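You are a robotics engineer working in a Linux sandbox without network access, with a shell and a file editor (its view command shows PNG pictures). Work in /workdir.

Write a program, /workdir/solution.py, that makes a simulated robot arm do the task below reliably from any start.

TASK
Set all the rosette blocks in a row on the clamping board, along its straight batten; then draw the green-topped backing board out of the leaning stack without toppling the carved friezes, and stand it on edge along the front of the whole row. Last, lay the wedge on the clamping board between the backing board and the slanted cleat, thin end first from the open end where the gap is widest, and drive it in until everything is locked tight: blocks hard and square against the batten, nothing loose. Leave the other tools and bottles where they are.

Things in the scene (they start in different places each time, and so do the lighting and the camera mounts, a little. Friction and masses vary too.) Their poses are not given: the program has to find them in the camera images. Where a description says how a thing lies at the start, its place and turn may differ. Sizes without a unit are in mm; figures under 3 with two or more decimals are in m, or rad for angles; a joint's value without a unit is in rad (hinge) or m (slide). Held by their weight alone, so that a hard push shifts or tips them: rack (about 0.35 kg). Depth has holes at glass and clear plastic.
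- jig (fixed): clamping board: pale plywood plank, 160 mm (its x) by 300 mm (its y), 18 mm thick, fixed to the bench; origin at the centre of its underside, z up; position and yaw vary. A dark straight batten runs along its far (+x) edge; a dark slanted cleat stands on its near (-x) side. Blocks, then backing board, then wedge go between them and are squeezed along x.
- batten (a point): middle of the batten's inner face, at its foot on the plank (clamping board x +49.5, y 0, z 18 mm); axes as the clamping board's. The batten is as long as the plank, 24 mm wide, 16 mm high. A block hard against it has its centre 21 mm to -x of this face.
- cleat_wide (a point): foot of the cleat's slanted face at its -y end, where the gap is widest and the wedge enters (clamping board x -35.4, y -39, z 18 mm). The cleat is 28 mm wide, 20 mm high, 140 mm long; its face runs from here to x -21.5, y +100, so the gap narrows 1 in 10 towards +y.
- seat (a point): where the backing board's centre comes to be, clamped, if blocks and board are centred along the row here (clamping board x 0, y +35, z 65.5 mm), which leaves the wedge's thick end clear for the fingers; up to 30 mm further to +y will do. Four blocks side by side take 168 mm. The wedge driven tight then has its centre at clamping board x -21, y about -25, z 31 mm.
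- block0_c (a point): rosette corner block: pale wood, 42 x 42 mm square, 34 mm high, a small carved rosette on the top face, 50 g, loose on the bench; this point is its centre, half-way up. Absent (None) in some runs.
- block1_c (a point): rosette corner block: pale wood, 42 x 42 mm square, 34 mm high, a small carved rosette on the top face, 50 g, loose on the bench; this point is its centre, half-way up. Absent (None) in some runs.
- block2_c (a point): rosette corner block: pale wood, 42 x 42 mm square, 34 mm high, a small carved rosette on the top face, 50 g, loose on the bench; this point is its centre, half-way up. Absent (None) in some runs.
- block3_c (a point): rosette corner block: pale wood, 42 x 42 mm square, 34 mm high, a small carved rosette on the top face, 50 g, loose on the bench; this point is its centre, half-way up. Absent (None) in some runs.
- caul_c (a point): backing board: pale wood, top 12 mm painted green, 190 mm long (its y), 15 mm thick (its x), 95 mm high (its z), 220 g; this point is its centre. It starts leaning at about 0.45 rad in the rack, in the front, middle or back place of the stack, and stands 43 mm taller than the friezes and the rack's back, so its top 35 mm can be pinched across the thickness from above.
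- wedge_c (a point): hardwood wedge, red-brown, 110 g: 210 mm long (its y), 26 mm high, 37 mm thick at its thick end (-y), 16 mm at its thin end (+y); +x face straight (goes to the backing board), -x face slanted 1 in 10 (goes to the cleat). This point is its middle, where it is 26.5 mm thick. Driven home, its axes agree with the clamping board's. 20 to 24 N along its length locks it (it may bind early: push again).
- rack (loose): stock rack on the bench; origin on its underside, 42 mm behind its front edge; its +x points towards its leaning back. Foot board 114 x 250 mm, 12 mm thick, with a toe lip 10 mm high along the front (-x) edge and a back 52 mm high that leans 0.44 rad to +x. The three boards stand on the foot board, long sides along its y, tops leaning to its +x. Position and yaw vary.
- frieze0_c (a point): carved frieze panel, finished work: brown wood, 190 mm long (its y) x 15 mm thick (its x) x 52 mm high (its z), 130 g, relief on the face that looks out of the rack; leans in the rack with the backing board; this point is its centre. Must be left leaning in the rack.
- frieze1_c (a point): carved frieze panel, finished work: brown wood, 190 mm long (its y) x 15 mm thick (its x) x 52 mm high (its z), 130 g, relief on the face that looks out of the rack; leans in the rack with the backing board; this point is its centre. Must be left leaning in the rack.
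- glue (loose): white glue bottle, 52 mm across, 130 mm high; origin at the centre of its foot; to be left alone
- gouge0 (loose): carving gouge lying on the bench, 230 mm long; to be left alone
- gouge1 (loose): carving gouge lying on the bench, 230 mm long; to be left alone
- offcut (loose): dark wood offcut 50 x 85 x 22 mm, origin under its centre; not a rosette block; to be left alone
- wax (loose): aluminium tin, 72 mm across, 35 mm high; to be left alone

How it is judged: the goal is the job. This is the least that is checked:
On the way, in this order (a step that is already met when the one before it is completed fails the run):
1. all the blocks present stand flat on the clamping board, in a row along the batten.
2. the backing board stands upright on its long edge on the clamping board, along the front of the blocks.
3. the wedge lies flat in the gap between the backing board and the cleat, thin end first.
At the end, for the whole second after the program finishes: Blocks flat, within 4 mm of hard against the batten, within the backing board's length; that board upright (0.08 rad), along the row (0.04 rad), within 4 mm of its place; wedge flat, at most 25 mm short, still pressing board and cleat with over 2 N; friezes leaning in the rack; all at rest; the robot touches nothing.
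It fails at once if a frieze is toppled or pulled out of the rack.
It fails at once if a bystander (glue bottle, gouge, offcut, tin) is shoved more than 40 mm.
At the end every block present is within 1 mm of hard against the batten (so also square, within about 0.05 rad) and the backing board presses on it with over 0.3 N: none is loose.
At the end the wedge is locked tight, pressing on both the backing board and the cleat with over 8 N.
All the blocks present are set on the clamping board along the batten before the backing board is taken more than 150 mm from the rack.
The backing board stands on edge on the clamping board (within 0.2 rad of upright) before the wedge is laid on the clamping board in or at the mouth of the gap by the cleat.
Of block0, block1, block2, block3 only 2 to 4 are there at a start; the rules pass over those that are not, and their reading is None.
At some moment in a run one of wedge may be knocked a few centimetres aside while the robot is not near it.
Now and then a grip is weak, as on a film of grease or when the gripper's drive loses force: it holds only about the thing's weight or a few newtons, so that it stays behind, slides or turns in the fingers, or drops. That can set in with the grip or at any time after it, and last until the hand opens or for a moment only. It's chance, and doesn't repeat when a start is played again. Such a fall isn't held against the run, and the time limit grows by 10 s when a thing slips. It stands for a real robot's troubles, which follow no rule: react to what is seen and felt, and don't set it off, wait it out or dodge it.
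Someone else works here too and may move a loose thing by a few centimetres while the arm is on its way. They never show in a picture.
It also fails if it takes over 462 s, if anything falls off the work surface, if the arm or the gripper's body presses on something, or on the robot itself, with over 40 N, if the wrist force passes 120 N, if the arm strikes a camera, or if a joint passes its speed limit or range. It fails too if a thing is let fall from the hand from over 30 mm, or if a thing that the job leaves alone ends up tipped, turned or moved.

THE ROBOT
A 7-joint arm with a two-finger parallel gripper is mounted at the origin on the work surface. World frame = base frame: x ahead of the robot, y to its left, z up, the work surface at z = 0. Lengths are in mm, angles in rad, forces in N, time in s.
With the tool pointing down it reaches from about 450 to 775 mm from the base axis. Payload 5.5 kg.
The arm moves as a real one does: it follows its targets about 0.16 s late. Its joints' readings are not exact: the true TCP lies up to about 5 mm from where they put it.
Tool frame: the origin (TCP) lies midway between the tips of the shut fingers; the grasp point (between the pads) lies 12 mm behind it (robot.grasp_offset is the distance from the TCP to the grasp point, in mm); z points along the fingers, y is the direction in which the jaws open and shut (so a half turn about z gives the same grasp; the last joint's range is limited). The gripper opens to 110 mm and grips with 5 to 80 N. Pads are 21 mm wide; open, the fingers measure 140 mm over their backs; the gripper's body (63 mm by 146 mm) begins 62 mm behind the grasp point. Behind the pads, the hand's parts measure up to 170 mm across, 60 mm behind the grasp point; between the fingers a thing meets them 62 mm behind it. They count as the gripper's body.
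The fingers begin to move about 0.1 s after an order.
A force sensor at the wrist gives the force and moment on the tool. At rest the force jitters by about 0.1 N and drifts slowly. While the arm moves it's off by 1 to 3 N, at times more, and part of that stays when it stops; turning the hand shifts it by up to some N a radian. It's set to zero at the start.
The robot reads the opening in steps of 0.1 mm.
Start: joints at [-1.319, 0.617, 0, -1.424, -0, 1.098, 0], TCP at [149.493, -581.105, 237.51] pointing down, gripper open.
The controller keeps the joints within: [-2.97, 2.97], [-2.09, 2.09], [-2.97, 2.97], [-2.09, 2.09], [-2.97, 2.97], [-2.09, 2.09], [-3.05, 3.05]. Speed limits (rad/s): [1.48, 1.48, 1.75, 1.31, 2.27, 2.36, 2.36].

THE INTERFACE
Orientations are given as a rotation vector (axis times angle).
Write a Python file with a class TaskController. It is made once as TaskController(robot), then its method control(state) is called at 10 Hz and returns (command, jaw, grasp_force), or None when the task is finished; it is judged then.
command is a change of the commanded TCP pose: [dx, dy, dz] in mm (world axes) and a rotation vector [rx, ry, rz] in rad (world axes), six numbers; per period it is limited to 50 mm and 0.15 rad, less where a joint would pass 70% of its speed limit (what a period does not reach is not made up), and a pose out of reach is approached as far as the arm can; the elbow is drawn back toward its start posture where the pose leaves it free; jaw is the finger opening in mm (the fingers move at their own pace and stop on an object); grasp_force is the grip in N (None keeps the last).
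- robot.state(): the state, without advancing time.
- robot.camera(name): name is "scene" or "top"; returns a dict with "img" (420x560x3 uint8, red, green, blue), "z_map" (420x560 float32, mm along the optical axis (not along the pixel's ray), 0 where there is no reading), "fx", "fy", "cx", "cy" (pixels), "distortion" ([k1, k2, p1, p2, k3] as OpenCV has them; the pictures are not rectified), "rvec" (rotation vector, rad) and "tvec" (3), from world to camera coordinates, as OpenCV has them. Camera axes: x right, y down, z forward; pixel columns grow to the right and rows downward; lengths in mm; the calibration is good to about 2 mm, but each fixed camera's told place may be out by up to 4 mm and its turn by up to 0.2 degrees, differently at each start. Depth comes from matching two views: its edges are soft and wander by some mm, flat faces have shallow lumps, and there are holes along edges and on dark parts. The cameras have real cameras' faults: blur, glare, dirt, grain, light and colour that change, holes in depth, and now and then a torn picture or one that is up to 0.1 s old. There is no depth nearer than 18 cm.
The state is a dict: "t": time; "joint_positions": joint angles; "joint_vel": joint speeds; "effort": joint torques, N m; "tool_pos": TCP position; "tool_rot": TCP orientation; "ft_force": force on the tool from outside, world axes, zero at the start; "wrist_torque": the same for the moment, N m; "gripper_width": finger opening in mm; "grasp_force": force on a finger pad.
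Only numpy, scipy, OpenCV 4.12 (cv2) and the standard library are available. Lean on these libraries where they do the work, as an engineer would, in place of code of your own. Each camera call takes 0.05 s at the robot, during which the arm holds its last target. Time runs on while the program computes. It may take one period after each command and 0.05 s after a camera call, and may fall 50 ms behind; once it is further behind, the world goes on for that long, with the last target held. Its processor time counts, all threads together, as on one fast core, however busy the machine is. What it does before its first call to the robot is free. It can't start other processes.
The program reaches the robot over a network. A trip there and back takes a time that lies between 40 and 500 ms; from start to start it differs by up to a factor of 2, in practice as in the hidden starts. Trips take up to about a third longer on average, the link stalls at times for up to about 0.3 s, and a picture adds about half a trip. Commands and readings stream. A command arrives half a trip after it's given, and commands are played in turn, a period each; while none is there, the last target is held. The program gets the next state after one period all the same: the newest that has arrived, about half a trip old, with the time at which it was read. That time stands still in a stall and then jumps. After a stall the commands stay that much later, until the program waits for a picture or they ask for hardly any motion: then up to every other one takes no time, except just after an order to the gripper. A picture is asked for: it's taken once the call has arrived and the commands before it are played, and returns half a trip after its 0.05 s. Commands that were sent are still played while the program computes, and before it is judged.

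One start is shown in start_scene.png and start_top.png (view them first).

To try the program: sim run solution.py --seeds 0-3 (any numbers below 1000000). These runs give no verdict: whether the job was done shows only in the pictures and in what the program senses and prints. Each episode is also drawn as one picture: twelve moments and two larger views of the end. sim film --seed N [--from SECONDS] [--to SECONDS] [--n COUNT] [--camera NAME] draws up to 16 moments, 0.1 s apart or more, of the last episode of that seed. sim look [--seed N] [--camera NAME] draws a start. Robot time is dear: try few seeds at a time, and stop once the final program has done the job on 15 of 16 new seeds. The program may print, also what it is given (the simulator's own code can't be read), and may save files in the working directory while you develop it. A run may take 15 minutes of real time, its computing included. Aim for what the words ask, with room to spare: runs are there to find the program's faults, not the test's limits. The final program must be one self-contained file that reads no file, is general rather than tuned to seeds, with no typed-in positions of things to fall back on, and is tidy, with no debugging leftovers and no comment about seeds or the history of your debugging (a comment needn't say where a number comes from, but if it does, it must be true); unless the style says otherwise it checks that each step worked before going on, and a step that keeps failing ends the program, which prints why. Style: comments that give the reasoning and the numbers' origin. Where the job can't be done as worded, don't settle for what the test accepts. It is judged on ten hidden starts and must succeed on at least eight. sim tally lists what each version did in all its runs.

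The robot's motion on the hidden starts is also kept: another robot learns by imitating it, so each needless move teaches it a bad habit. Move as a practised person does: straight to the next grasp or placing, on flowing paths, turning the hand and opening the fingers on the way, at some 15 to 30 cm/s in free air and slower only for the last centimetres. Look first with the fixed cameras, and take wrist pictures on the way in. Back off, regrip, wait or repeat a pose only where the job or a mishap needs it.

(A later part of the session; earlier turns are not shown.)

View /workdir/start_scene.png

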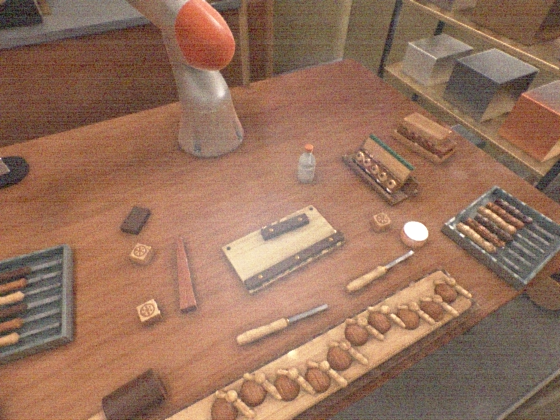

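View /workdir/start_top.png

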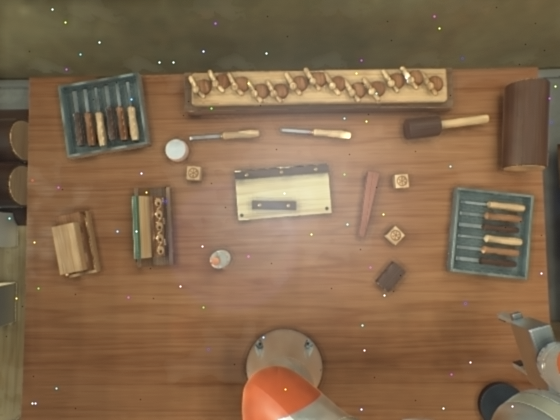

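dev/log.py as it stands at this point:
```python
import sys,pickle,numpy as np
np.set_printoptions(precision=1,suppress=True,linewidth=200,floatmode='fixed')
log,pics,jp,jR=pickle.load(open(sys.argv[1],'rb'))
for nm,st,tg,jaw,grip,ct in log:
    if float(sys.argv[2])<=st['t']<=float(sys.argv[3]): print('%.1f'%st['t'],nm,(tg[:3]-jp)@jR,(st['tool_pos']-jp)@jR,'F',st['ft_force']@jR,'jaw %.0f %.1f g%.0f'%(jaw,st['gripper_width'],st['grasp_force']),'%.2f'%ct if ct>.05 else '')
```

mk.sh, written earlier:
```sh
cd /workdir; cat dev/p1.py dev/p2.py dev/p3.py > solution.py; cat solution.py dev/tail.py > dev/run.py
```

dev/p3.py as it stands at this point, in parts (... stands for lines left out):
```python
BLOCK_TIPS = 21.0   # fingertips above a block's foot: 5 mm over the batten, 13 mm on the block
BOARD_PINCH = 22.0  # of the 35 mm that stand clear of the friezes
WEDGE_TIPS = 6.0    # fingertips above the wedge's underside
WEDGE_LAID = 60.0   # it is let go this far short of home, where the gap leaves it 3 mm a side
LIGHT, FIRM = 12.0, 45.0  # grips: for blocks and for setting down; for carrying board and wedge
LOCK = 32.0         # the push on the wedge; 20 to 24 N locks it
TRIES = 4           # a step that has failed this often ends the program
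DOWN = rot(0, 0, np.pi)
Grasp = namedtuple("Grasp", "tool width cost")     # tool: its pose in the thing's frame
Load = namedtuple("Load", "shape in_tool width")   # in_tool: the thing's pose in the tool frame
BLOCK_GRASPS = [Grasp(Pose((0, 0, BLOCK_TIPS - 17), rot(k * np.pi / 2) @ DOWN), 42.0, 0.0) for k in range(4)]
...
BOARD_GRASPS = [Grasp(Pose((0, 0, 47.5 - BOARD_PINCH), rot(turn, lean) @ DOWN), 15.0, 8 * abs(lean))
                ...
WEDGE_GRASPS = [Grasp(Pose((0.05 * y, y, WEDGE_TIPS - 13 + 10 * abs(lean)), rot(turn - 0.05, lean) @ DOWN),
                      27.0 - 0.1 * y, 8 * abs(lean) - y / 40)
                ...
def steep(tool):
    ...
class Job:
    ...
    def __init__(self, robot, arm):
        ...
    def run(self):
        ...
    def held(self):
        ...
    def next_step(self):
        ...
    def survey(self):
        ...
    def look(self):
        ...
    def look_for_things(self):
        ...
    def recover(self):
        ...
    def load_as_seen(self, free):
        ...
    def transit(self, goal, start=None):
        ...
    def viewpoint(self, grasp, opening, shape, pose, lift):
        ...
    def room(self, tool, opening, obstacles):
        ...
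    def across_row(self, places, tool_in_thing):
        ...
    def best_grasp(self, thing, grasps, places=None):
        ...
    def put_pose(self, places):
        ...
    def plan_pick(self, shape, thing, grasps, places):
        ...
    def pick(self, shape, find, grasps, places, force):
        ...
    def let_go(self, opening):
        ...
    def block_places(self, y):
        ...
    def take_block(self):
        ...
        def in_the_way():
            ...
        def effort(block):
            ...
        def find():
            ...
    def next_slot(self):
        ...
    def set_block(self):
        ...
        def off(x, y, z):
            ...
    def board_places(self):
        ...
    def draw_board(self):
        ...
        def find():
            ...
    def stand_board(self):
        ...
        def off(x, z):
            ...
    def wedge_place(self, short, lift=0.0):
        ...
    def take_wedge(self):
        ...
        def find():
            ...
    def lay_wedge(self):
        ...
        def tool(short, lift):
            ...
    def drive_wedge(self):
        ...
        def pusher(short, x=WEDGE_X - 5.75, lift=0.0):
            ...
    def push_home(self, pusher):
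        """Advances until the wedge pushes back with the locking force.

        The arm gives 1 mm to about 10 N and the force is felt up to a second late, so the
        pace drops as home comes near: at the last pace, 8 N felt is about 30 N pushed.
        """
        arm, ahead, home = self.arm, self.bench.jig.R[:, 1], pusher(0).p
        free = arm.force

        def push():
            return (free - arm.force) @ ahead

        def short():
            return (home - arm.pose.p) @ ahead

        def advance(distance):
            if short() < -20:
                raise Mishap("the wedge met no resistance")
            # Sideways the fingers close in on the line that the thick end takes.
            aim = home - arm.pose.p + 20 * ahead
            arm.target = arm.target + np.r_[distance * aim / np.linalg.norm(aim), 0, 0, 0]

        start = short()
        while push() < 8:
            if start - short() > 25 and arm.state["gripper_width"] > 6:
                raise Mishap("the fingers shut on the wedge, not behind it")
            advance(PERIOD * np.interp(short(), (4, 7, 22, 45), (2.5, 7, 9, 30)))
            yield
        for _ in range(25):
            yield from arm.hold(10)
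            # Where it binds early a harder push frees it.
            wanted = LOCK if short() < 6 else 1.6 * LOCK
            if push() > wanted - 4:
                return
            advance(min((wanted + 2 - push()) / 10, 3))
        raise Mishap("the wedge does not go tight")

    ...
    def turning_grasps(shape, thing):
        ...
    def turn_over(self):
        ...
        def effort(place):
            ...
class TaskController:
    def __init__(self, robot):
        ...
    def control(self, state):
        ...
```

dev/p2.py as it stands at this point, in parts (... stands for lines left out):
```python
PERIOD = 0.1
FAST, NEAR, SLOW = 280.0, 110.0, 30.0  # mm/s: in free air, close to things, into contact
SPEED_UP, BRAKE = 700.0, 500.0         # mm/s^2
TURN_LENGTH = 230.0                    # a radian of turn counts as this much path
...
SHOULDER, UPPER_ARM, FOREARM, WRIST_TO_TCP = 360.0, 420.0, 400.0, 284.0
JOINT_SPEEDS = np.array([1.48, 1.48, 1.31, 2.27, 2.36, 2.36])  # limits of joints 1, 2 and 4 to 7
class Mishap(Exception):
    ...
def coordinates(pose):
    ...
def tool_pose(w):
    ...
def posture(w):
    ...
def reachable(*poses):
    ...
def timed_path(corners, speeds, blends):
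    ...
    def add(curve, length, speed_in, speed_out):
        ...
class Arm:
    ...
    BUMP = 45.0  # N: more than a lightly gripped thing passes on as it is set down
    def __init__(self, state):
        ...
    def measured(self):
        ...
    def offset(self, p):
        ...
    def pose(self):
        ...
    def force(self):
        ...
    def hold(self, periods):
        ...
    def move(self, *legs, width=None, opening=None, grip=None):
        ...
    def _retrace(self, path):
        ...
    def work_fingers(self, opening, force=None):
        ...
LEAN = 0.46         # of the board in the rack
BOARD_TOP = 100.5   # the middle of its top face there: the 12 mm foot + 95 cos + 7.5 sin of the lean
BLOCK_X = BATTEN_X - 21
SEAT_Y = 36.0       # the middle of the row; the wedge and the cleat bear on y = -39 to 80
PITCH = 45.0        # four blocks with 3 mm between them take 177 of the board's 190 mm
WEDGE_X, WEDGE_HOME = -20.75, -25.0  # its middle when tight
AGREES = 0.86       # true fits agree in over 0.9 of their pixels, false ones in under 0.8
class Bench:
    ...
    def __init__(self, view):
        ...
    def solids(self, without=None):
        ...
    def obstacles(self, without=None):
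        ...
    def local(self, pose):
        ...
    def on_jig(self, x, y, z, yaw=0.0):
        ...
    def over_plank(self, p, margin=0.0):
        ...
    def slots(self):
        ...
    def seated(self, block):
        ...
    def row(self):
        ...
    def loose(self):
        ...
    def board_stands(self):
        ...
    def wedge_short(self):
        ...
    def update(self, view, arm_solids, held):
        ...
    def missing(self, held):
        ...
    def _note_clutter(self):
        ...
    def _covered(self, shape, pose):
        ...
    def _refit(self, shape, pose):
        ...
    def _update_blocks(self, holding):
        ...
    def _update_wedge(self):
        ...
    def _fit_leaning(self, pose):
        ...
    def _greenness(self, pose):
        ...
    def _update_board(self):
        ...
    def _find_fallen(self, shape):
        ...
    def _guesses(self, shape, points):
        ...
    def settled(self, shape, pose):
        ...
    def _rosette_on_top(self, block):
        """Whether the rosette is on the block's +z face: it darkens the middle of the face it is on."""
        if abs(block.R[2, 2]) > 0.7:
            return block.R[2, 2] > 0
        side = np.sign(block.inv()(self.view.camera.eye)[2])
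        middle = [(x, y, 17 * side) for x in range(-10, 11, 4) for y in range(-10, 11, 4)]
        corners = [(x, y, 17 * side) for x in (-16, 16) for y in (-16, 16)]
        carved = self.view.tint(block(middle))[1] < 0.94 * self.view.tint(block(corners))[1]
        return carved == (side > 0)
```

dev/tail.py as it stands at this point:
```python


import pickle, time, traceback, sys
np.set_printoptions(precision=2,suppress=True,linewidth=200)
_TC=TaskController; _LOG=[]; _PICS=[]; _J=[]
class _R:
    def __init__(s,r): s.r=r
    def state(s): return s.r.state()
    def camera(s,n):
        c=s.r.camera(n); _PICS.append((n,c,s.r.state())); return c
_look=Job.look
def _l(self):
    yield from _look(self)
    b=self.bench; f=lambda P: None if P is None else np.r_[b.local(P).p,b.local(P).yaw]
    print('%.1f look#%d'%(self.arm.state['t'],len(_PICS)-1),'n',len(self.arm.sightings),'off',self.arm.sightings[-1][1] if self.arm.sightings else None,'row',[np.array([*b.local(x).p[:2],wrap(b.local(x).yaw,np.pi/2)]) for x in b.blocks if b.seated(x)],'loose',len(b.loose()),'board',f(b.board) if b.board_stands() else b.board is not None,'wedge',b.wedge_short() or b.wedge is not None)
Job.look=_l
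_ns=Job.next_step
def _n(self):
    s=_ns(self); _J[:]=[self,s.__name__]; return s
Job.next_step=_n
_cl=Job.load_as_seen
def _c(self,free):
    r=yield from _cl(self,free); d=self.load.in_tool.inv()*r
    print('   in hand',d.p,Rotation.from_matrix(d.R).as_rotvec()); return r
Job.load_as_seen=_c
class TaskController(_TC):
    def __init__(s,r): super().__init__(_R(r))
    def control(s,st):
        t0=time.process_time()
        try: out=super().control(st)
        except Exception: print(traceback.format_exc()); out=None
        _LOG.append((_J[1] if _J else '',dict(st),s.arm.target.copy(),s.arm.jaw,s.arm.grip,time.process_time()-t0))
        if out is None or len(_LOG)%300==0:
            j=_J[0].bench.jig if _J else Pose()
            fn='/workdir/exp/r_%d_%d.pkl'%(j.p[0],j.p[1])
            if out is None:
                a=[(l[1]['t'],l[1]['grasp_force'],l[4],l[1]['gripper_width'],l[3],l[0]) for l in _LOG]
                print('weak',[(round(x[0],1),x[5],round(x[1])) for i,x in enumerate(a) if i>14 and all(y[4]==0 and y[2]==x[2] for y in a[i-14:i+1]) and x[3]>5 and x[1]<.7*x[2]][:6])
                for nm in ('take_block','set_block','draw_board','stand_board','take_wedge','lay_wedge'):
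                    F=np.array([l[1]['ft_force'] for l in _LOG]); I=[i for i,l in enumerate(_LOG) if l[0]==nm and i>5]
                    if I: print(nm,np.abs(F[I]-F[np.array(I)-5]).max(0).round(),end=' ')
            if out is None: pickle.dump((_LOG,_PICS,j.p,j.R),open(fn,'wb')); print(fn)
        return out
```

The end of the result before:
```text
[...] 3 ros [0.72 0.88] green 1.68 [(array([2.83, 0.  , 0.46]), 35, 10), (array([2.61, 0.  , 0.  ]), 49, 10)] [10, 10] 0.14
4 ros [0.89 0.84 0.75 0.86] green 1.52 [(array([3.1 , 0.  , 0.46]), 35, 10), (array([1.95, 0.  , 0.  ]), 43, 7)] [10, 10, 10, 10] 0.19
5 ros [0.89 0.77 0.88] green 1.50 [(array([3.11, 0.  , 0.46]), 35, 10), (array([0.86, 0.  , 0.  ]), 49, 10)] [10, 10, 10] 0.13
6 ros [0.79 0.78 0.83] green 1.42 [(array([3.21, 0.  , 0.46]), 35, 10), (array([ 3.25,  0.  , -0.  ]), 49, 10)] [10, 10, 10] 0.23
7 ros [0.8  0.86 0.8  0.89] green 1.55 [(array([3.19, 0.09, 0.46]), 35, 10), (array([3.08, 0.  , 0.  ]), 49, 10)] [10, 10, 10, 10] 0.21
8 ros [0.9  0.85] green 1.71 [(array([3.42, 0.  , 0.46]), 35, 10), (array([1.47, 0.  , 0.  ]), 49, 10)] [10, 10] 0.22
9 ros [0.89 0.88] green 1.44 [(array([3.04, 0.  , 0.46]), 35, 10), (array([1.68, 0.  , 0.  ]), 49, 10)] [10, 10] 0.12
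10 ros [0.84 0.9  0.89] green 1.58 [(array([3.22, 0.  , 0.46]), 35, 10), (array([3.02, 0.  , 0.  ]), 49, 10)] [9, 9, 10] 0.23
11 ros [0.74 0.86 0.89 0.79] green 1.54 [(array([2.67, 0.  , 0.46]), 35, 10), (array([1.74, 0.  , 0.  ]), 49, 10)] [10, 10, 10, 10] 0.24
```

```bash
cd /workdir; python3 - <<'E'
s=open('/workdir/dev/p3.py').read()
s=s.replace("        start = short()\n","        shut_by = arm.state[\"t\"] + 1.5\n").replace('if start - short() > 25 and','if arm.state["t"] > shut_by and')
open('/workdir/dev/p3.py','w').write(s)
s=open('/workdir/dev/p2.py').read()
s=s.replace("< 0.94 * self.view","< 0.96 * self.view")
open('/workdir/dev/p2.py','w').write(s)
s=open('/workdir/dev/tail.py').read()
s=s.replace("[np.array([*b.local(x).p[:2],wrap(b.local(x).yaw,np.pi/2)]) for x in b.blocks if b.seated(x)]","' '.join('%.0f/%.0f/%.2f'%(*b.local(x).p[:2],wrap(b.local(x).yaw,np.pi/2)) for x in b.blocks if b.seated(x))").replace("'n',len(self.arm.sightings),","")
s=s.replace("for nm in ('take_block',","for nm in ('drive_wedge','take_block',")
open('/workdir/dev/tail.py','w').write(s)
E
sh dev/mk.sh; sim run dev/run.py --seeds 2,4,5,6
```

```text
seed 2: ran (75.28 s, 1.47 s of it while the program computed)
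  peaks (forces smoothed over 0.04 s; joint_speed as a share of its limit): {'wrist_N': 30.73, 'joint_speed': 0.52}; upsets: ['block0 was moved 19 mm at 2.8 s', 'wedge knocked at 41.0 s']
  printed:
    4.2 look#1 off [-0.68  5.06 -1.71] row  loose 4 board True wedge True
    9.6 look#2 off [-2.9   6.46 -3.49] row  loose 3 board True wedge True
    15.0 look#3 off [-0.94  6.19 -2.63] row 28/57/-0.02 loose 3 board True wedge True
    24.5 look#4 off [-0.37  6.33 -2.38] row 29/56/-0.09 29/13/0.01 loose 2 board True wedge True
    33.2 look#5 off [-3.91  5.46 -3.61] row 28/57/-0.05 28/13/0.09 29/-33/0.01 loose 1 board True wedge True
    41.8 look#6 off [-4.2   5.15 -3.68] row 28/57/-0.04 29/10/0.01 29/-33/-0.01 30/100/0.04 loose 0 board True wedge True
    48.1 look#7 off [-2.3   6.74 -3.22] row 29/57/-0.07 29/10/0.00 29/-33/0.00 29/103/0.05 loose 0 board False wedge True
       in hand [0.   5.82 0.08] [ 0.02 -0.    0.  ]
    53.2 look#8 off [-0.08  6.67 -3.52] row 29/57/-0.00 29/10/0.00 29/-33/0.00 29/100/0.03 loose 0 board [-2.16 35.61 65.5  -3.14] wedge True
    59.0 look#9 off [-0.92  6.35 -2.12] row 29/57/0.00 29/10/-0.02 29/-33/0.02 29/100/0.03 loose 0 board [-1.54 36.13 65.5  -3.14] wedge False
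       in hand [-0.79 -3.05  0.02] [-0.01  0.   -0.  ]
    73.7 look#10 off [-1.38  6.78 -1.73] row 29/57/0.01 29/10/-0.01 29/-33/0.00 29/99/-0.04 loose 0 board [-1.05 36.55 65.5  -3.14] wedge -0.9234311947788001
    4 blocks are clamped; the wedge is -1 mm short of its nominal place.
    weak []
    drive_wedge [ 4. 32.  4.] take_block [13.  3.  6.] set_block [4. 4. 3.] draw_board [11.  5.  8.] stand_board [2. 3. 5.] take_wedge [ 8.  3. 20.] lay_wedge [3. 2. 5.] /workdir/exp/r_590_101.pkl
seed 4: ran (64.49 s, 1.5 s of it while the program computed)
  peaks (forces smoothed over 0.04 s; joint_speed as a share of its limit): {'wrist_N': 34.74, 'joint_speed': 0.54}
  printed:
    4.8 look#1 off [-1.89  1.27 -2.87] row  loose 3 board True wedge True
    10.2 look#2 off [-3.7   0.08 -4.83] row  loose 2 board True wedge True
    15.0 look#3 off [-1.77  2.46 -1.98] row 28/35/-0.04 loose 2 board True wedge True
    22.9 look#4 off [-6.46  0.92 -4.08] row 29/33/-0.01 29/-9/0.01 loose 1 board True wedge True
    31.4 look#5 off [-6.35 -2.08 -2.48] row 29/34/-0.02 29/-9/0.01 29/83/0.02 loose 0 board True wedge True
    37.8 look#6 off [-2.46  1.52 -3.6 ] row 29/34/-0.00 29/-9/0.01 29/81/0.08 loose 0 board False wedge True
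       in hand [-0.    1.95  2.23] [ 0.02 -0.   -0.  ]
    42.9 look#7 off [-1.41  1.96 -2.57] row 29/34/0.01 29/-9/0.01 28/83/-0.01 loose 0 board [-2.52 33.53 65.5   3.14] wedge True
    47.1 look#8 off [-1.06  0.53 -2.35] row 29/34/0.00 29/-9/0.00 28/82/-0.08 loose 0 board [-2.6  33.55 65.5   3.14] wedge False
       in hand [-1.1   1.54  0.54] [ 0.   -0.    0.01]
    62.7 look#9 off [-1.36  1.96 -2.25] row 29/34/0.02 29/-9/0.01 28/83/-0.05 loose 0 board [-1.54 34.26 65.5   3.12] wedge -0.2626066890960317
    3 blocks are clamped; the wedge is -0 mm short of its nominal place.
    weak []
    drive_wedge [ 5. 36.  2.] take_block [11.  3.  7.] set_block [4. 4. 3.] draw_board [8. 3. 7.] stand_board [ 4.  5. 10.] take_wedge [ 5.  5. 11.] lay_wedge [1. 4. 3.] /workdir/exp/r_500_120.pkl
seed 5: ran (60.46 s, 1.67 s of it while the program computed)
  peaks (forces smoothed over 0.04 s; joint_speed as a share of its limit): {'wrist_N': 32.32, 'joint_speed': 0.52}; upsets: ['wedge knocked at 19.8 s']
  printed:
    3.7 look#1 off [ 1.44 -1.7  -2.54] row  loose 2 board True wedge True
    8.6 look#2 off [ 0.17  0.4  -2.14] row  loose 1 board True wedge True
    12.8 look#3 off [-1.31 -0.29 -2.28] row 28/13/0.01 loose 1 board True wedge True
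    21.2 look#4 off [-2.54 -1.87 -3.14] row 28/13/-0.01 29/55/-0.04 loose 0 board True wedge True
    23.8 s, stand board: the load slipped out of the fingers
    25.5 look#5 off [-2.11  0.01 -2.74] row 28/13/0.00 29/55/-0.04 loose 0 board True wedge True
    27.4 look#6 off [-2.36 -1.86 -3.35] row 28/13/-0.00 29/55/-0.04 loose 0 board True wedge True
    33.8 look#7 off [ 0.82  0.75 -3.92] row 28/13/-0.01 29/55/-0.04 loose 0 board False wedge True
       in hand [0.   0.65 3.16] [ 0.03 -0.   -0.  ]
    39.0 look#8 off [ 2.45  0.23 -2.67] row 29/13/-0.02 29/55/-0.04 loose 0 board [-2.36 34.48 65.5   0.01] wedge True
    43.5 look#9 off [ 1.44  1.44 -0.83] row 28/13/-0.00 29/54/-0.05 loose 0 board [-2.3  35.02 65.5   0.01] wedge False
       in hand [-0.07 -3.6  -1.01] [-0.01  0.    0.01]
    58.8 look#10 off [ 2.07  0.84 -1.54] row 29/13/-0.02 29/55/-0.03 loose 0 board [-0.74 35.36 65.5  -0.01] wedge 3.3442181903944714
    2 blocks are clamped; the wedge is 3 mm short of its nominal place.
    weak []
    drive_wedge [10. 32.  2.] take_block [5. 3. 6.] set_block [3. 4. 3.] draw_board [ 8.  4. 13.] stand_board [3. 3. 8.] take_wedge [ 4.  4. 22.] lay_wedge [3. 3. 3.] /workdir/exp/r_612_-64.pkl
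seed 6: ran (88.15 s, 1.98 s of it while the program computed)
  peaks (forces smoothed over 0.04 s; joint_speed as a share of its limit): {'wrist_N': 31.17, 'joint_speed': 0.55}; upsets: ['wedge knocked at 7.6 s']
  printed:
    4.0 look#1 off [ 4.35  2.26 -1.73] row  loose 4 board True wedge True
    9.0 look#2 off [ 2.74  2.71 -3.55] row  loose 3 board True wedge True
    14.0 look#3 off [ 4.96  3.76 -3.59] row 28/57/0.02 loose 3 board True wedge True
    16.8 s, set block: the load slipped out of the fingers
    18.7 look#4 off [ 4.21  3.94 -2.48] row 28/57/0.00 loose 3 board True wedge True
    21.4 look#5 off [ 4.67  4.17 -3.45] row 28/57/0.00 loose 3 board True wedge True
    29.7 look#6 off [ 4.95  3.28 -3.61] row 28/55/-0.02 28/13/-0.02 loose 2 board True wedge True
    38.1 look#7 off [ 0.79  1.74 -2.17] row 28/55/-0.01 28/13/0.01 28/-33/-0.02 loose 1 board True wedge True
    40.8 s, set block: the load slipped out of the fingers
    42.7 look#8 off [ 1.32  3.36 -1.8 ] row 28/55/-0.00 28/13/0.00 28/-33/-0.02 loose 1 board True wedge True
    45.1 look#9 off [ 0.24  2.32 -1.74] row 28/55/-0.00 28/13/-0.01 28/-33/-0.02 loose 1 board True wedge True
    54.1 look#10 off [-0.81  1.72 -1.47] row 28/56/-0.03 28/13/0.00 28/-33/-0.01 28/102/0.11 loose 0 board True wedge True
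    61.5 look#11 off [ 4.53  3.04 -3.93] row 28/55/-0.03 29/13/-0.02 29/-33/-0.01 28/103/0.07 loose 0 board False wedge True
       in hand [-0.    7.77  5.79] [-0.01  0.   -0.  ]
    66.7 look#12 off [ 4.32  0.85 -0.63] row 28/56/-0.03 29/13/-0.04 29/-33/-0.02 28/101/0.00 loose 0 board [-2.83 36.71 65.5  -3.13] wedge True
    71.8 look#13 off [ 4.8   2.99 -1.92] row 28/57/0.11 29/13/-0.01 29/-33/-0.03 28/101/-0.01 loose 0 board [-2.33 36.69 65.5  -3.13] wedge False
       in hand [-0.5  -0.57  1.15] [-0.    0.    0.01]
    86.4 look#14 off [ 4.16  2.07 -1.65] row 29/56/0.00 29/13/-0.06 29/-31/-0.06 29/102/-0.03 loose 0 board [-0.67 37.84 65.5  -3.14] wedge -0.9818924101122093
    4 blocks are clamped; the wedge is -1 mm short of its nominal place.
    weak [(16.5, 'set_block', 0)]
    drive_wedge [ 2. 32.  2.] take_block [10.  4.  5.] set_block [3. 4. 5.] draw_board [13.  8.  7.] stand_board [ 5.  8. 10.] take_wedge [ 8.  4. 22.] lay_wedge [3. 2. 6.] /workdir/exp/r_530_-32.pkl
seed 2 drawn, picture: /workdir/pics/film_23_2.png
seed 4 drawn, picture: /workdir/pics/film_23_4.png
seed 5 drawn, picture: /workdir/pics/film_23_5.png
seed 6 drawn, picture: /workdir/pics/film_23_6.png
4 run
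```

```bash
cd /workdir; python3 dev/log.py exp/r_530_-32.pkl 15 17;python3 dev/log.py exp/r_530_-32.pkl 39 41; python3 dev/log.py exp/r_612_-64.pkl 22 24; python3 dev/log.py exp/r_530_-32.pkl 55 58 | awk 'NR%2'; python3 dev/log.py exp/r_530_-32.pkl 62 64.3; python3 dev/log.py exp/r_612_-64.pkl 34.5 36.5; python3 dev/log.py exp/r_612_-64.pkl 52 57 | awk 'NR%3==0'
```

View /workdir/pics/film_23_5.png

```text
15.1 take_block [  99.1 -327.5   24.6] [  95.0 -327.4   67.6] F [ 3.0 -3.1 -0.3] jaw 62 62.0 g0 
15.2 take_block [  99.1 -327.5   24.6] [  96.5 -327.5   66.3] F [ 2.8 -2.2  1.5] jaw 0 62.0 g0 
15.3 take_block [  99.1 -327.5   24.6] [  98.0 -327.7   61.1] F [ 3.0 -2.4  0.4] jaw 0 62.0 g0 
15.3 take_block [  99.1 -327.5   24.6] [  98.7 -327.6   54.9] F [ 2.8 -3.0  0.8] jaw 0 62.0 g0 
15.4 set_block [  99.1 -327.5   28.0] [  99.0 -327.6   46.0] F [ 2.2 -2.0 -1.0] jaw 0 62.0 g0 0.10
15.6 set_block [  99.1 -327.5   38.3] [  99.0 -327.5   37.1] F [ 2.3 -2.5 -0.2] jaw 0 62.0 g0 
15.7 set_block [  99.1 -327.6   54.9] [  99.1 -327.5   31.1] F [ 2.7 -2.2 -0.3] jaw 0 62.0 g0 
15.7 set_block [  98.5 -325.2   69.6] [  99.0 -327.5   28.5] F [ 2.5 -2.1 -0.3] jaw 0 62.0 g0 
15.8 set_block [  96.1 -315.0   80.9] [  99.0 -327.5   25.8] F [ 2.7 -2.5 -0.5] jaw 0 62.0 g0 
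16.0 set_block [  91.6 -295.8   88.6] [  99.1 -327.5   24.8] F [ 2.7 -2.8 -0.1] jaw 0 62.0 g0 
16.1 set_block [  85.8 -271.0   92.1] [  99.1 -327.5   24.6] F [ 2.7 -2.7  0.1] jaw 0 47.7 g0 
16.1 set_block [  79.9 -245.7   92.6] [  99.1 -327.5   24.6] F [ 2.1 -2.4  1.0] jaw 0 42.0 g12 
16.3 set_block [  73.9 -220.4   92.6] [  99.0 -327.5   24.8] F [ 2.8 -2.8 -1.3] jaw 0 41.9 g7 
16.3 set_block [  68.0 -195.1   92.6] [  99.0 -327.5   25.6] F [ 2.6 -2.8 -1.6] jaw 0 42.0 g4 
16.4 set_block [  62.1 -169.8   92.6] [  99.0 -327.5   29.7] F [ 3.4 -2.4 -2.0] jaw 0 41.9 g3 
16.5 set_block [  57.9 -152.1   92.6] [  99.0 -327.5   40.6] F [ 2.4 -3.3 -0.4] jaw 0 27.0 g0 
16.6 set_block [  55.6 -142.0   92.6] [  99.0 -326.8   54.6] F [ 3.5 -4.6  0.0] jaw 0 3.3 g0 
16.8 set_block [  54.7 -138.2   92.6] [  97.7 -321.4   70.2] F [ 3.7 -5.0  0.0] jaw 0 0.5 g0 
16.8 set_block [  54.7 -138.2   92.6] [  95.8 -313.0   78.4] F [ 3.2 -3.3  0.8] jaw 0 0.5 g0 
16.9 set_block [  54.7 -138.2   92.6] [  92.3 -297.1   85.7] F [ 3.0 -3.4  2.6] jaw 0 0.5 g0 
39.0 take_block [ 50.7 337.2  23.2] [ 48.9 336.3  74.9] F [-2.6  0.3  1.0] jaw 62 62.0 g0 
39.1 take_block [ 50.7 337.2  23.2] [ 49.7 336.7  70.7] F [-3.0  1.0  1.0] jaw 62 62.0 g0 
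39.2 take_block [ 50.7 337.2  23.2] [ 50.4 337.1  62.9] F [-2.8  0.1  1.1] jaw 62 62.0 g0 
39.3 take_block [ 50.7 337.2  23.2] [ 50.6 337.2  53.7] F [-2.4  0.6 -1.3] jaw 0 62.0 g0 
39.4 take_block [ 50.7 337.2  23.2] [ 50.7 337.2  46.6] F [-3.1  0.4  0.6] jaw 0 62.0 g0 
39.5 take_block [ 50.7 337.2  23.2] [ 50.7 337.3  41.2] F [-1.8  0.7  0.5] jaw 0 62.0 g0 
39.6 set_block [ 50.7 337.2  26.5] [ 50.7 337.3  34.5] F [-2.0  0.2 -0.2] jaw 0 62.0 g0 0.13
39.6 set_block [ 50.7 337.2  36.6] [ 50.7 337.3  30.6] F [-2.5  0.1 -0.5] jaw 0 62.0 g0 
39.7 set_block [ 50.7 337.3  52.9] [ 50.6 337.2  26.3] F [-2.7 -0.1 -1.1] jaw 0 62.0 g0 
39.9 set_block [ 50.5 335.5  67.7] [ 50.6 337.2  23.6] F [-2.3  0.3 -0.4] jaw 0 62.0 g0 
39.9 set_block [ 49.4 327.4  79.0] [ 50.7 337.2  23.5] F [-2.2  0.3 -0.0] jaw 0 62.0 g0 
40.0 set_block [ 47.5 311.9  87.0] [ 50.7 337.2  23.3] F [-2.2  0.2  0.1] jaw 0 50.5 g0 
40.2 set_block [ 44.8 291.3  90.8] [ 50.7 337.2  23.2] F [-2.6  0.0  1.3] jaw 0 43.0 g12 
40.3 set_block [ 42.2 270.3  91.6] [ 50.6 337.2  23.8] F [-2.7  0.3 -0.3] jaw 0 42.0 g2 
40.4 set_block [ 39.5 249.3  91.7] [ 50.6 337.2  27.2] F [-2.6 -0.3 -1.3] jaw 0 42.0 g1 
40.5 set_block [ 36.8 228.3  91.8] [ 50.6 337.2  31.5] F [-2.7  0.0 -2.1] jaw 0 42.0 g1 
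40.6 set_block [ 34.9 213.5  91.9] [ 50.6 337.1  43.4] F [-2.0  0.0 -0.5] jaw 0 19.1 g0 
40.7 set_block [ 33.8 205.1  91.9] [ 50.4 334.7  63.0] F [-2.7  0.6  0.4] jaw 0 1.0 g0 
40.8 set_block [ 33.4 202.0  92.0] [ 50.2 332.5  68.3] F [-2.9  2.1 -0.1] jaw 0 0.5 g0 
40.8 set_block [ 33.4 202.0  92.0] [ 49.5 326.6  75.7] F [-2.2  1.1  0.6] jaw 0 0.5 g0 
40.9 set_block [ 33.4 202.0  92.0] [ 47.8 312.8  84.0] F [-1.2  1.4  0.9] jaw 0 0.5 g0 
22.1 draw_board [-247.3  399.7   83.9] [-243.0  417.6  121.7] F [-0.3  1.0 -0.1] jaw 35 35.0 g0 
22.2 draw_board [-247.3  399.7   83.9] [-243.8  414.1  113.7] F [0.1 0.8 0.1] jaw 35 35.0 g0 
22.3 draw_board [-247.3  399.7   83.9] [-244.5  410.9  107.0] F [-0.9  1.1 -0.3] jaw 0 35.0 g0 
22.4 draw_board [-247.3  399.7   83.9] [-245.4  407.5  100.0] F [-1.1  0.9 -0.5] jaw 0 35.0 g0 
22.5 draw_board [-247.3  399.7   83.9] [-246.1  404.5   93.8] F [-1.3  0.2 -0.4] jaw 0 35.0 g0 
22.6 stand_board [-246.9  401.2   86.9] [-246.9  401.5   87.6] F [-1.4  0.2 -0.7] jaw 0 35.0 g0 0.09
22.7 stand_board [-246.1  404.7   94.3] [-247.1  400.7   86.0] F [-1.1  0.4 -0.9] jaw 0 35.0 g0 
22.8 stand_board [-245.1  408.4  102.0] [-247.3  400.0   84.6] F [-0.8  0.5 -0.5] jaw 0 35.0 g0 
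22.9 stand_board [-244.2  412.1  109.7] [-247.3  399.8   84.1] F [-1.1  0.3 -0.5] jaw 0 35.0 g0 
23.0 stand_board [-243.3  415.8  117.4] [-247.4  399.5   84.0] F [-1.0 -1.7  6.6] jaw 0 15.0 g45 
23.1 stand_board [-242.4  419.5  125.1] [-247.4  399.5   84.1] F [-2.7 -2.2  4.6] jaw 0 15.0 g45 
23.2 stand_board [-241.4  423.2  132.8] [-247.4  399.4   84.1] F [-2.6 -2.9  2.5] jaw 0 15.0 g45 
23.3 stand_board [-240.6  426.8  140.4] [-247.2  400.0   85.3] F [-2.4 -2.6 -1.3] jaw 0 15.4 g10 
23.4 stand_board [-240.2  428.2  145.1] [-246.4  403.1   91.4] F [-1.1 -2.0 -0.9] jaw 0 15.3 g10 
23.5 stand_board [-240.2  428.2  148.5] [-245.7  405.9   97.0] F [-1.6 -0.5 -0.8] jaw 0 15.0 g10 
23.6 stand_board [-240.2  428.2  151.5] [-244.7  409.9  105.1] F [-2.6 -0.5 -0.8] jaw 0 5.3 g0 
23.7 stand_board [-240.2  428.2  153.2] [-243.8  413.6  112.7] F [-2.1 -0.0 -1.5] jaw 0 0.6 g0 
23.7 stand_board [-240.2  428.2  153.8] [-243.7  413.9  113.3] F [-2.3  0.2 -1.6] jaw 0 0.5 g0 
23.8 stand_board [-240.2  428.2  153.8] [-242.8  417.6  121.0] F [-1.1 -0.2 -1.9] jaw 0 0.5 g0 
55.0 draw_board [-101.6  530.7   82.3] [-109.6  551.6  126.3] F [-5.7 -2.6 -0.3] jaw 35 35.0 g0 
55.3 draw_board [-101.6  530.7   82.3] [-105.8  545.1  111.7] F [-4.8 -2.4 -1.0] jaw 0 35.0 g0 
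55.4 draw_board [-101.6  530.7   82.3] [-104.1  539.5  100.3] F [-5.5 -4.1 -0.9] jaw 0 35.0 g0 
55.6 stand_board [-101.9  536.0   93.1] [-102.3  533.0   87.1] F [-5.3 -3.3 -2.0] jaw 0 35.0 g0 
55.8 stand_board [-102.3  543.8  108.8] [-101.7  531.0   83.1] F [-5.3 -2.6 -1.1] jaw 0 35.0 g0 
56.0 stand_board [-102.7  551.6  124.6] [-101.6  530.6   82.3] F [ -9.0 -11.2   7.3] jaw 0 15.0 g45 
56.2 stand_board [-103.0  559.0  140.0] [-101.6  530.4   82.5] F [-6.1 -5.6  1.2] jaw 0 14.9 g45 
56.5 stand_board [-103.1  559.9  146.6] [-101.8  534.0   89.4] F [-4.8 -4.8 -3.7] jaw 0 14.9 g45 
56.6 stand_board [-103.1  559.9  152.7] [-102.0  538.8   98.9] F [-5.0 -4.2 -3.8] jaw 0 14.9 g45 
56.9 stand_board [-103.1  559.9  159.7] [-102.4  548.2  117.7] F [-4.3 -4.0 -3.4] jaw 0 14.9 g45 
57.0 stand_board [-103.1  559.9  179.4] [-102.8  554.9  131.3] F [-5.1 -3.6 -3.9] jaw 0 14.9 g45 
57.2 stand_board [-102.4  556.1  206.2] [-103.0  558.9  140.2] F [-5.7 -1.8 -3.2] jaw 0 14.9 g45 
57.4 stand_board [-96.9 524.6 220.4] [-102.7  560.0  147.1] F [-5.1 -2.5 -3.7] jaw 0 14.9 g45 
57.6 stand_board [-88.7 478.5 222.6] [-102.7  560.1  155.3] F [-4.7 -2.2 -3.5] jaw 0 14.9 g45 
57.8 stand_board [-80.5 432.3 222.7] [-102.9  559.9  168.2] F [-4.7 -2.5 -4.9] jaw 0 14.9 g45 
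62.1 stand_board [-8.2 39.9 99.6] [ -9.6  31.3 146.3] F [-4.5 -7.7 -2.4] jaw 0 14.9 g45 
62.2 stand_board [-6.5 39.9 94.3] [ -9.7  31.3 146.3] F [-4.2 -7.9 -2.5] jaw 0 15.0 g12 
62.3 stand_board [-4.6 39.9 91.5] [ -9.7  31.7 145.4] F [-4.1 -8.0 -2.0] jaw 0 15.0 g12 
62.4 stand_board [-3.1 39.9 89.7] [ -9.9  33.5 142.2] F [-4.1 -8.1 -1.5] jaw 0 15.0 g12 
62.5 stand_board [-3.0 39.9 88.7] [-10.2  36.3 136.1] F [-5.2 -7.8 -2.0] jaw 0 15.0 g12 
62.6 stand_board [-3.0 39.9 88.7] [-10.2  38.8 125.6] F [-4.3 -8.0 -2.0] jaw 0 15.0 g12 
62.7 stand_board [-3.0 39.9 88.7] [ -9.9  39.6 115.8] F [-3.5 -7.2 -2.8] jaw 0 15.0 g12 
62.8 stand_board [-3.0 39.9 88.7] [ -9.2  39.8 107.2] F [-4.0 -7.6 -2.8] jaw 36 15.0 g12 
62.9 stand_board [-3.0 39.9 88.7] [ -8.2  39.9 100.9] F [-4.7 -7.7 -2.5] jaw 36 15.0 g12 
63.0 stand_board [-3.0 39.9 88.7] [-6.7 39.9 95.7] F [-4.4 -7.8 -2.7] jaw 36 15.0 g12 
63.1 take_wedge [-3.1 39.9 92.1] [-5.1 39.8 92.7] F [-8.0 -9.2 19.3] jaw 36 15.0 g12 0.15
63.2 take_wedge [ -3.2  39.9 102.4] [-3.9 39.9 90.9] F [-11.2  -8.4  18.6] jaw 36 15.1 g12 
63.2 take_wedge [ -3.5  39.7 114.1] [-3.6 40.0 90.0] F [-11.5  -8.3  18.2] jaw 36 15.3 g12 
63.3 take_wedge [ -5.6  35.8 122.9] [-3.4 40.0 89.3] F [-11.6  -8.1  18.1] jaw 36 15.4 g12 
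63.5 take_wedge [-10.1  26.7 129.1] [-3.3 40.0 89.0] F [-12.1  -8.1  18.8] jaw 36 15.4 g12 
63.6 take_wedge [-16.6  13.6 132.4] [-3.0 40.0 88.8] F [-4.2 -7.8 -0.2] jaw 36 26.3 g0 
63.7 take_wedge [-23.9  -1.0 133.4] [-3.0 39.9 88.7] F [-4.3 -7.9 -0.0] jaw 36 34.8 g0 
63.8 take_wedge [-31.1 -15.7 133.3] [-3.0 39.9 88.7] F [-4.4 -7.9 -0.6] jaw 36 35.8 g0 
63.9 take_wedge [-38.4 -30.3 133.3] [-3.1 39.9 89.6] F [-4.4 -7.8 -0.8] jaw 49 36.0 g0 
63.9 take_wedge [-45.6 -45.0 133.2] [-3.1 39.9 89.8] F [-4.4 -7.9 -0.8] jaw 49 36.0 g0 
64.0 take_wedge [-52.8 -59.7 133.1] [-3.2 39.9 94.5] F [-3.4 -8.3 -1.5] jaw 49 36.0 g0 
64.2 take_wedge [-60.1 -74.3 133.0] [ -4.2  37.9 114.7] F [-3.8 -6.4  1.5] jaw 49 36.0 g0 
64.3 take_wedge [-67.3 -89.0 133.0] [ -6.6  33.2 122.2] F [-4.3 -6.5  1.1] jaw 49 36.0 g0 
34.6 stand_board [-0.4 33.2 94.8] [ -7.2  33.3 140.7] F [ 1.2  0.4 -1.5] jaw 0 15.0 g12 
34.7 stand_board [-0.3 33.2 93.7] [ -7.2  33.1 135.2] F [ 0.9  0.3 -1.9] jaw 0 15.0 g12 
34.8 stand_board [-0.3 33.2 93.7] [ -7.1  33.1 126.2] F [ 1.6 -0.7 -1.9] jaw 0 15.0 g12 
34.9 stand_board [-0.3 33.2 93.7] [ -6.8  33.1 116.9] F [ 0.8 -0.0 -3.0] jaw 0 15.0 g12 
35.0 stand_board [-0.3 33.2 93.7] [ -5.6  33.1 106.9] F [ 1.0  0.6 -3.2] jaw 36 15.0 g12 
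35.1 stand_board [-0.3 33.2 93.7] [ -4.4  33.1 102.2] F [ 0.9  0.4 -3.6] jaw 36 15.0 g12 
35.2 stand_board [-0.3 33.2 93.7] [-2.6 33.1 98.0] F [ 1.1  0.3 -3.0] jaw 36 15.0 g12 
35.3 take_wedge [-0.3 33.2 97.0] [-1.1 33.2 95.9] F [-1.9  0.4 19.0] jaw 36 15.0 g12 0.26
35.3 take_wedge [ -0.4  33.1 106.7] [-0.7 33.2 95.6] F [-2.1  0.6 18.7] jaw 36 15.0 g12 
35.4 take_wedge [ -0.5  32.6 116.3] [-0.3 33.2 94.7] F [-2.7  0.5 18.9] jaw 36 15.1 g12 
35.6 take_wedge [ -1.2  26.3 123.7] [-0.2 33.2 94.2] F [ 1.2  0.1 -0.3] jaw 36 20.0 g0 
35.7 take_wedge [ -2.5  13.3 128.7] [-0.3 33.2 93.8] F [1.0 0.0 0.1] jaw 36 34.0 g0 
35.8 take_wedge [ -4.3  -5.3 131.5] [-0.3 33.2 93.7] F [1.0 0.1 0.2] jaw 36 35.6 g0 
35.9 take_wedge [ -6.4 -26.2 132.3] [-0.4 33.2 94.3] F [ 1.0  0.4 -0.3] jaw 36 36.0 g0 
36.0 take_wedge [ -8.5 -47.1 132.3] [-0.5 33.2 97.7] F [ 0.9 -0.2 -1.3] jaw 36 36.0 g0 
36.1 take_wedge [-10.5 -68.0 132.2] [ -0.5  33.1 104.9] F [ 1.3  0.4 -0.7] jaw 49 36.0 g0 
36.2 take_wedge [-12.6 -88.9 132.2] [ -0.5  31.7 113.5] F [1.6 0.8 0.1] jaw 49 36.0 g0 
36.2 take_wedge [ -14.6 -109.8  132.1] [ -0.7  29.7 117.5] F [1.1 1.8 1.0] jaw 49 36.0 g0 
36.3 take_wedge [ -16.7 -130.8  132.1] [ -1.1  26.2 121.0] F [1.2 1.5 0.2] jaw 49 36.0 g0 
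36.5 take_wedge [ -18.8 -151.7  132.0] [ -3.4   1.5 129.5] F [1.0 0.9 0.3] jaw 49 36.0 g0 
52.2 drive_wedge [ -28.8 -146.9   25.2] [ -27.9 -148.7   25.6] F [  9.8 -17.3  -0.3] jaw 0 0.5 g9 
52.5 drive_wedge [ -28.8 -146.9   25.2] [ -27.9 -148.5   25.6] F [ 10.0 -18.1  -0.2] jaw 0 0.5 g9 
52.8 drive_wedge [ -28.7 -145.3   25.2] [ -27.8 -148.4   25.6] F [ 10.2 -17.7  -0.2] jaw 0 0.5 g9 
53.1 drive_wedge [ -28.7 -145.3   25.2] [ -27.8 -148.4   25.6] F [  9.9 -19.1  -0.2] jaw 0 0.5 g10 
53.4 drive_wedge [ -28.7 -145.3   25.2] [ -27.7 -147.4   25.7] F [ 11.1 -23.0  -0.3] jaw 0 0.5 g12 
53.7 drive_wedge [ -28.7 -144.3   25.2] [ -27.7 -147.4   25.7] F [ 11.3 -24.3  -0.2] jaw 0 0.5 g12 
54.0 drive_wedge [ -28.7 -144.3   25.2] [ -27.7 -147.4   25.7] F [ 11.0 -24.4  -0.3] jaw 0 0.5 g12 
54.2 drive_wedge [ -28.7 -144.3   25.2] [ -27.7 -147.2   25.7] F [ 11.4 -24.6   0.1] jaw 0 0.5 g12 
54.6 drive_wedge [ -28.6 -143.6   25.2] [ -27.6 -146.6   25.8] F [ 11.8 -26.7   0.1] jaw 0 0.5 g13 
54.8 drive_wedge [ -28.6 -143.6   25.2] [ -27.6 -146.6   25.8] F [ 11.7 -26.3   0.2] jaw 0 0.5 g13 
55.2 drive_wedge [ -28.6 -143.6   25.2] [ -27.5 -146.4   25.8] F [ 12.4 -26.6   0.0] jaw 0 0.5 g13 
55.5 drive_wedge [ -28.6 -143.6   25.2] [ -27.5 -146.0   25.8] F [ 12.4 -28.0  -0.1] jaw 0 0.5 g14 
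55.8 drive_wedge [ -28.6 -143.0   25.2] [ -27.5 -146.1   25.8] F [ 12.4 -28.4  -0.2] jaw 0 0.5 g14 
56.1 drive_wedge [ -28.6 -143.0   25.2] [ -27.5 -146.1   25.8] F [ 12.3 -28.3  -0.1] jaw 0 0.5 g14 
56.4 drive_wedge [ -28.6 -143.0   25.2] [ -27.4 -145.5   25.8] F [ 13.0 -28.9  -0.1] jaw 0 0.5 g15 
56.7 drive_wedge [ -28.6 -151.4   25.4] [ -27.4 -145.5   25.8] F [ 13.1 -29.3  -0.1] jaw 0 0.5 g15 
57.0 drive_wedge [ -28.7 -172.2   52.0] [ -27.4 -145.6   25.8] F [ 13.1 -30.0  -0.1] jaw 0 0.5 g15
```

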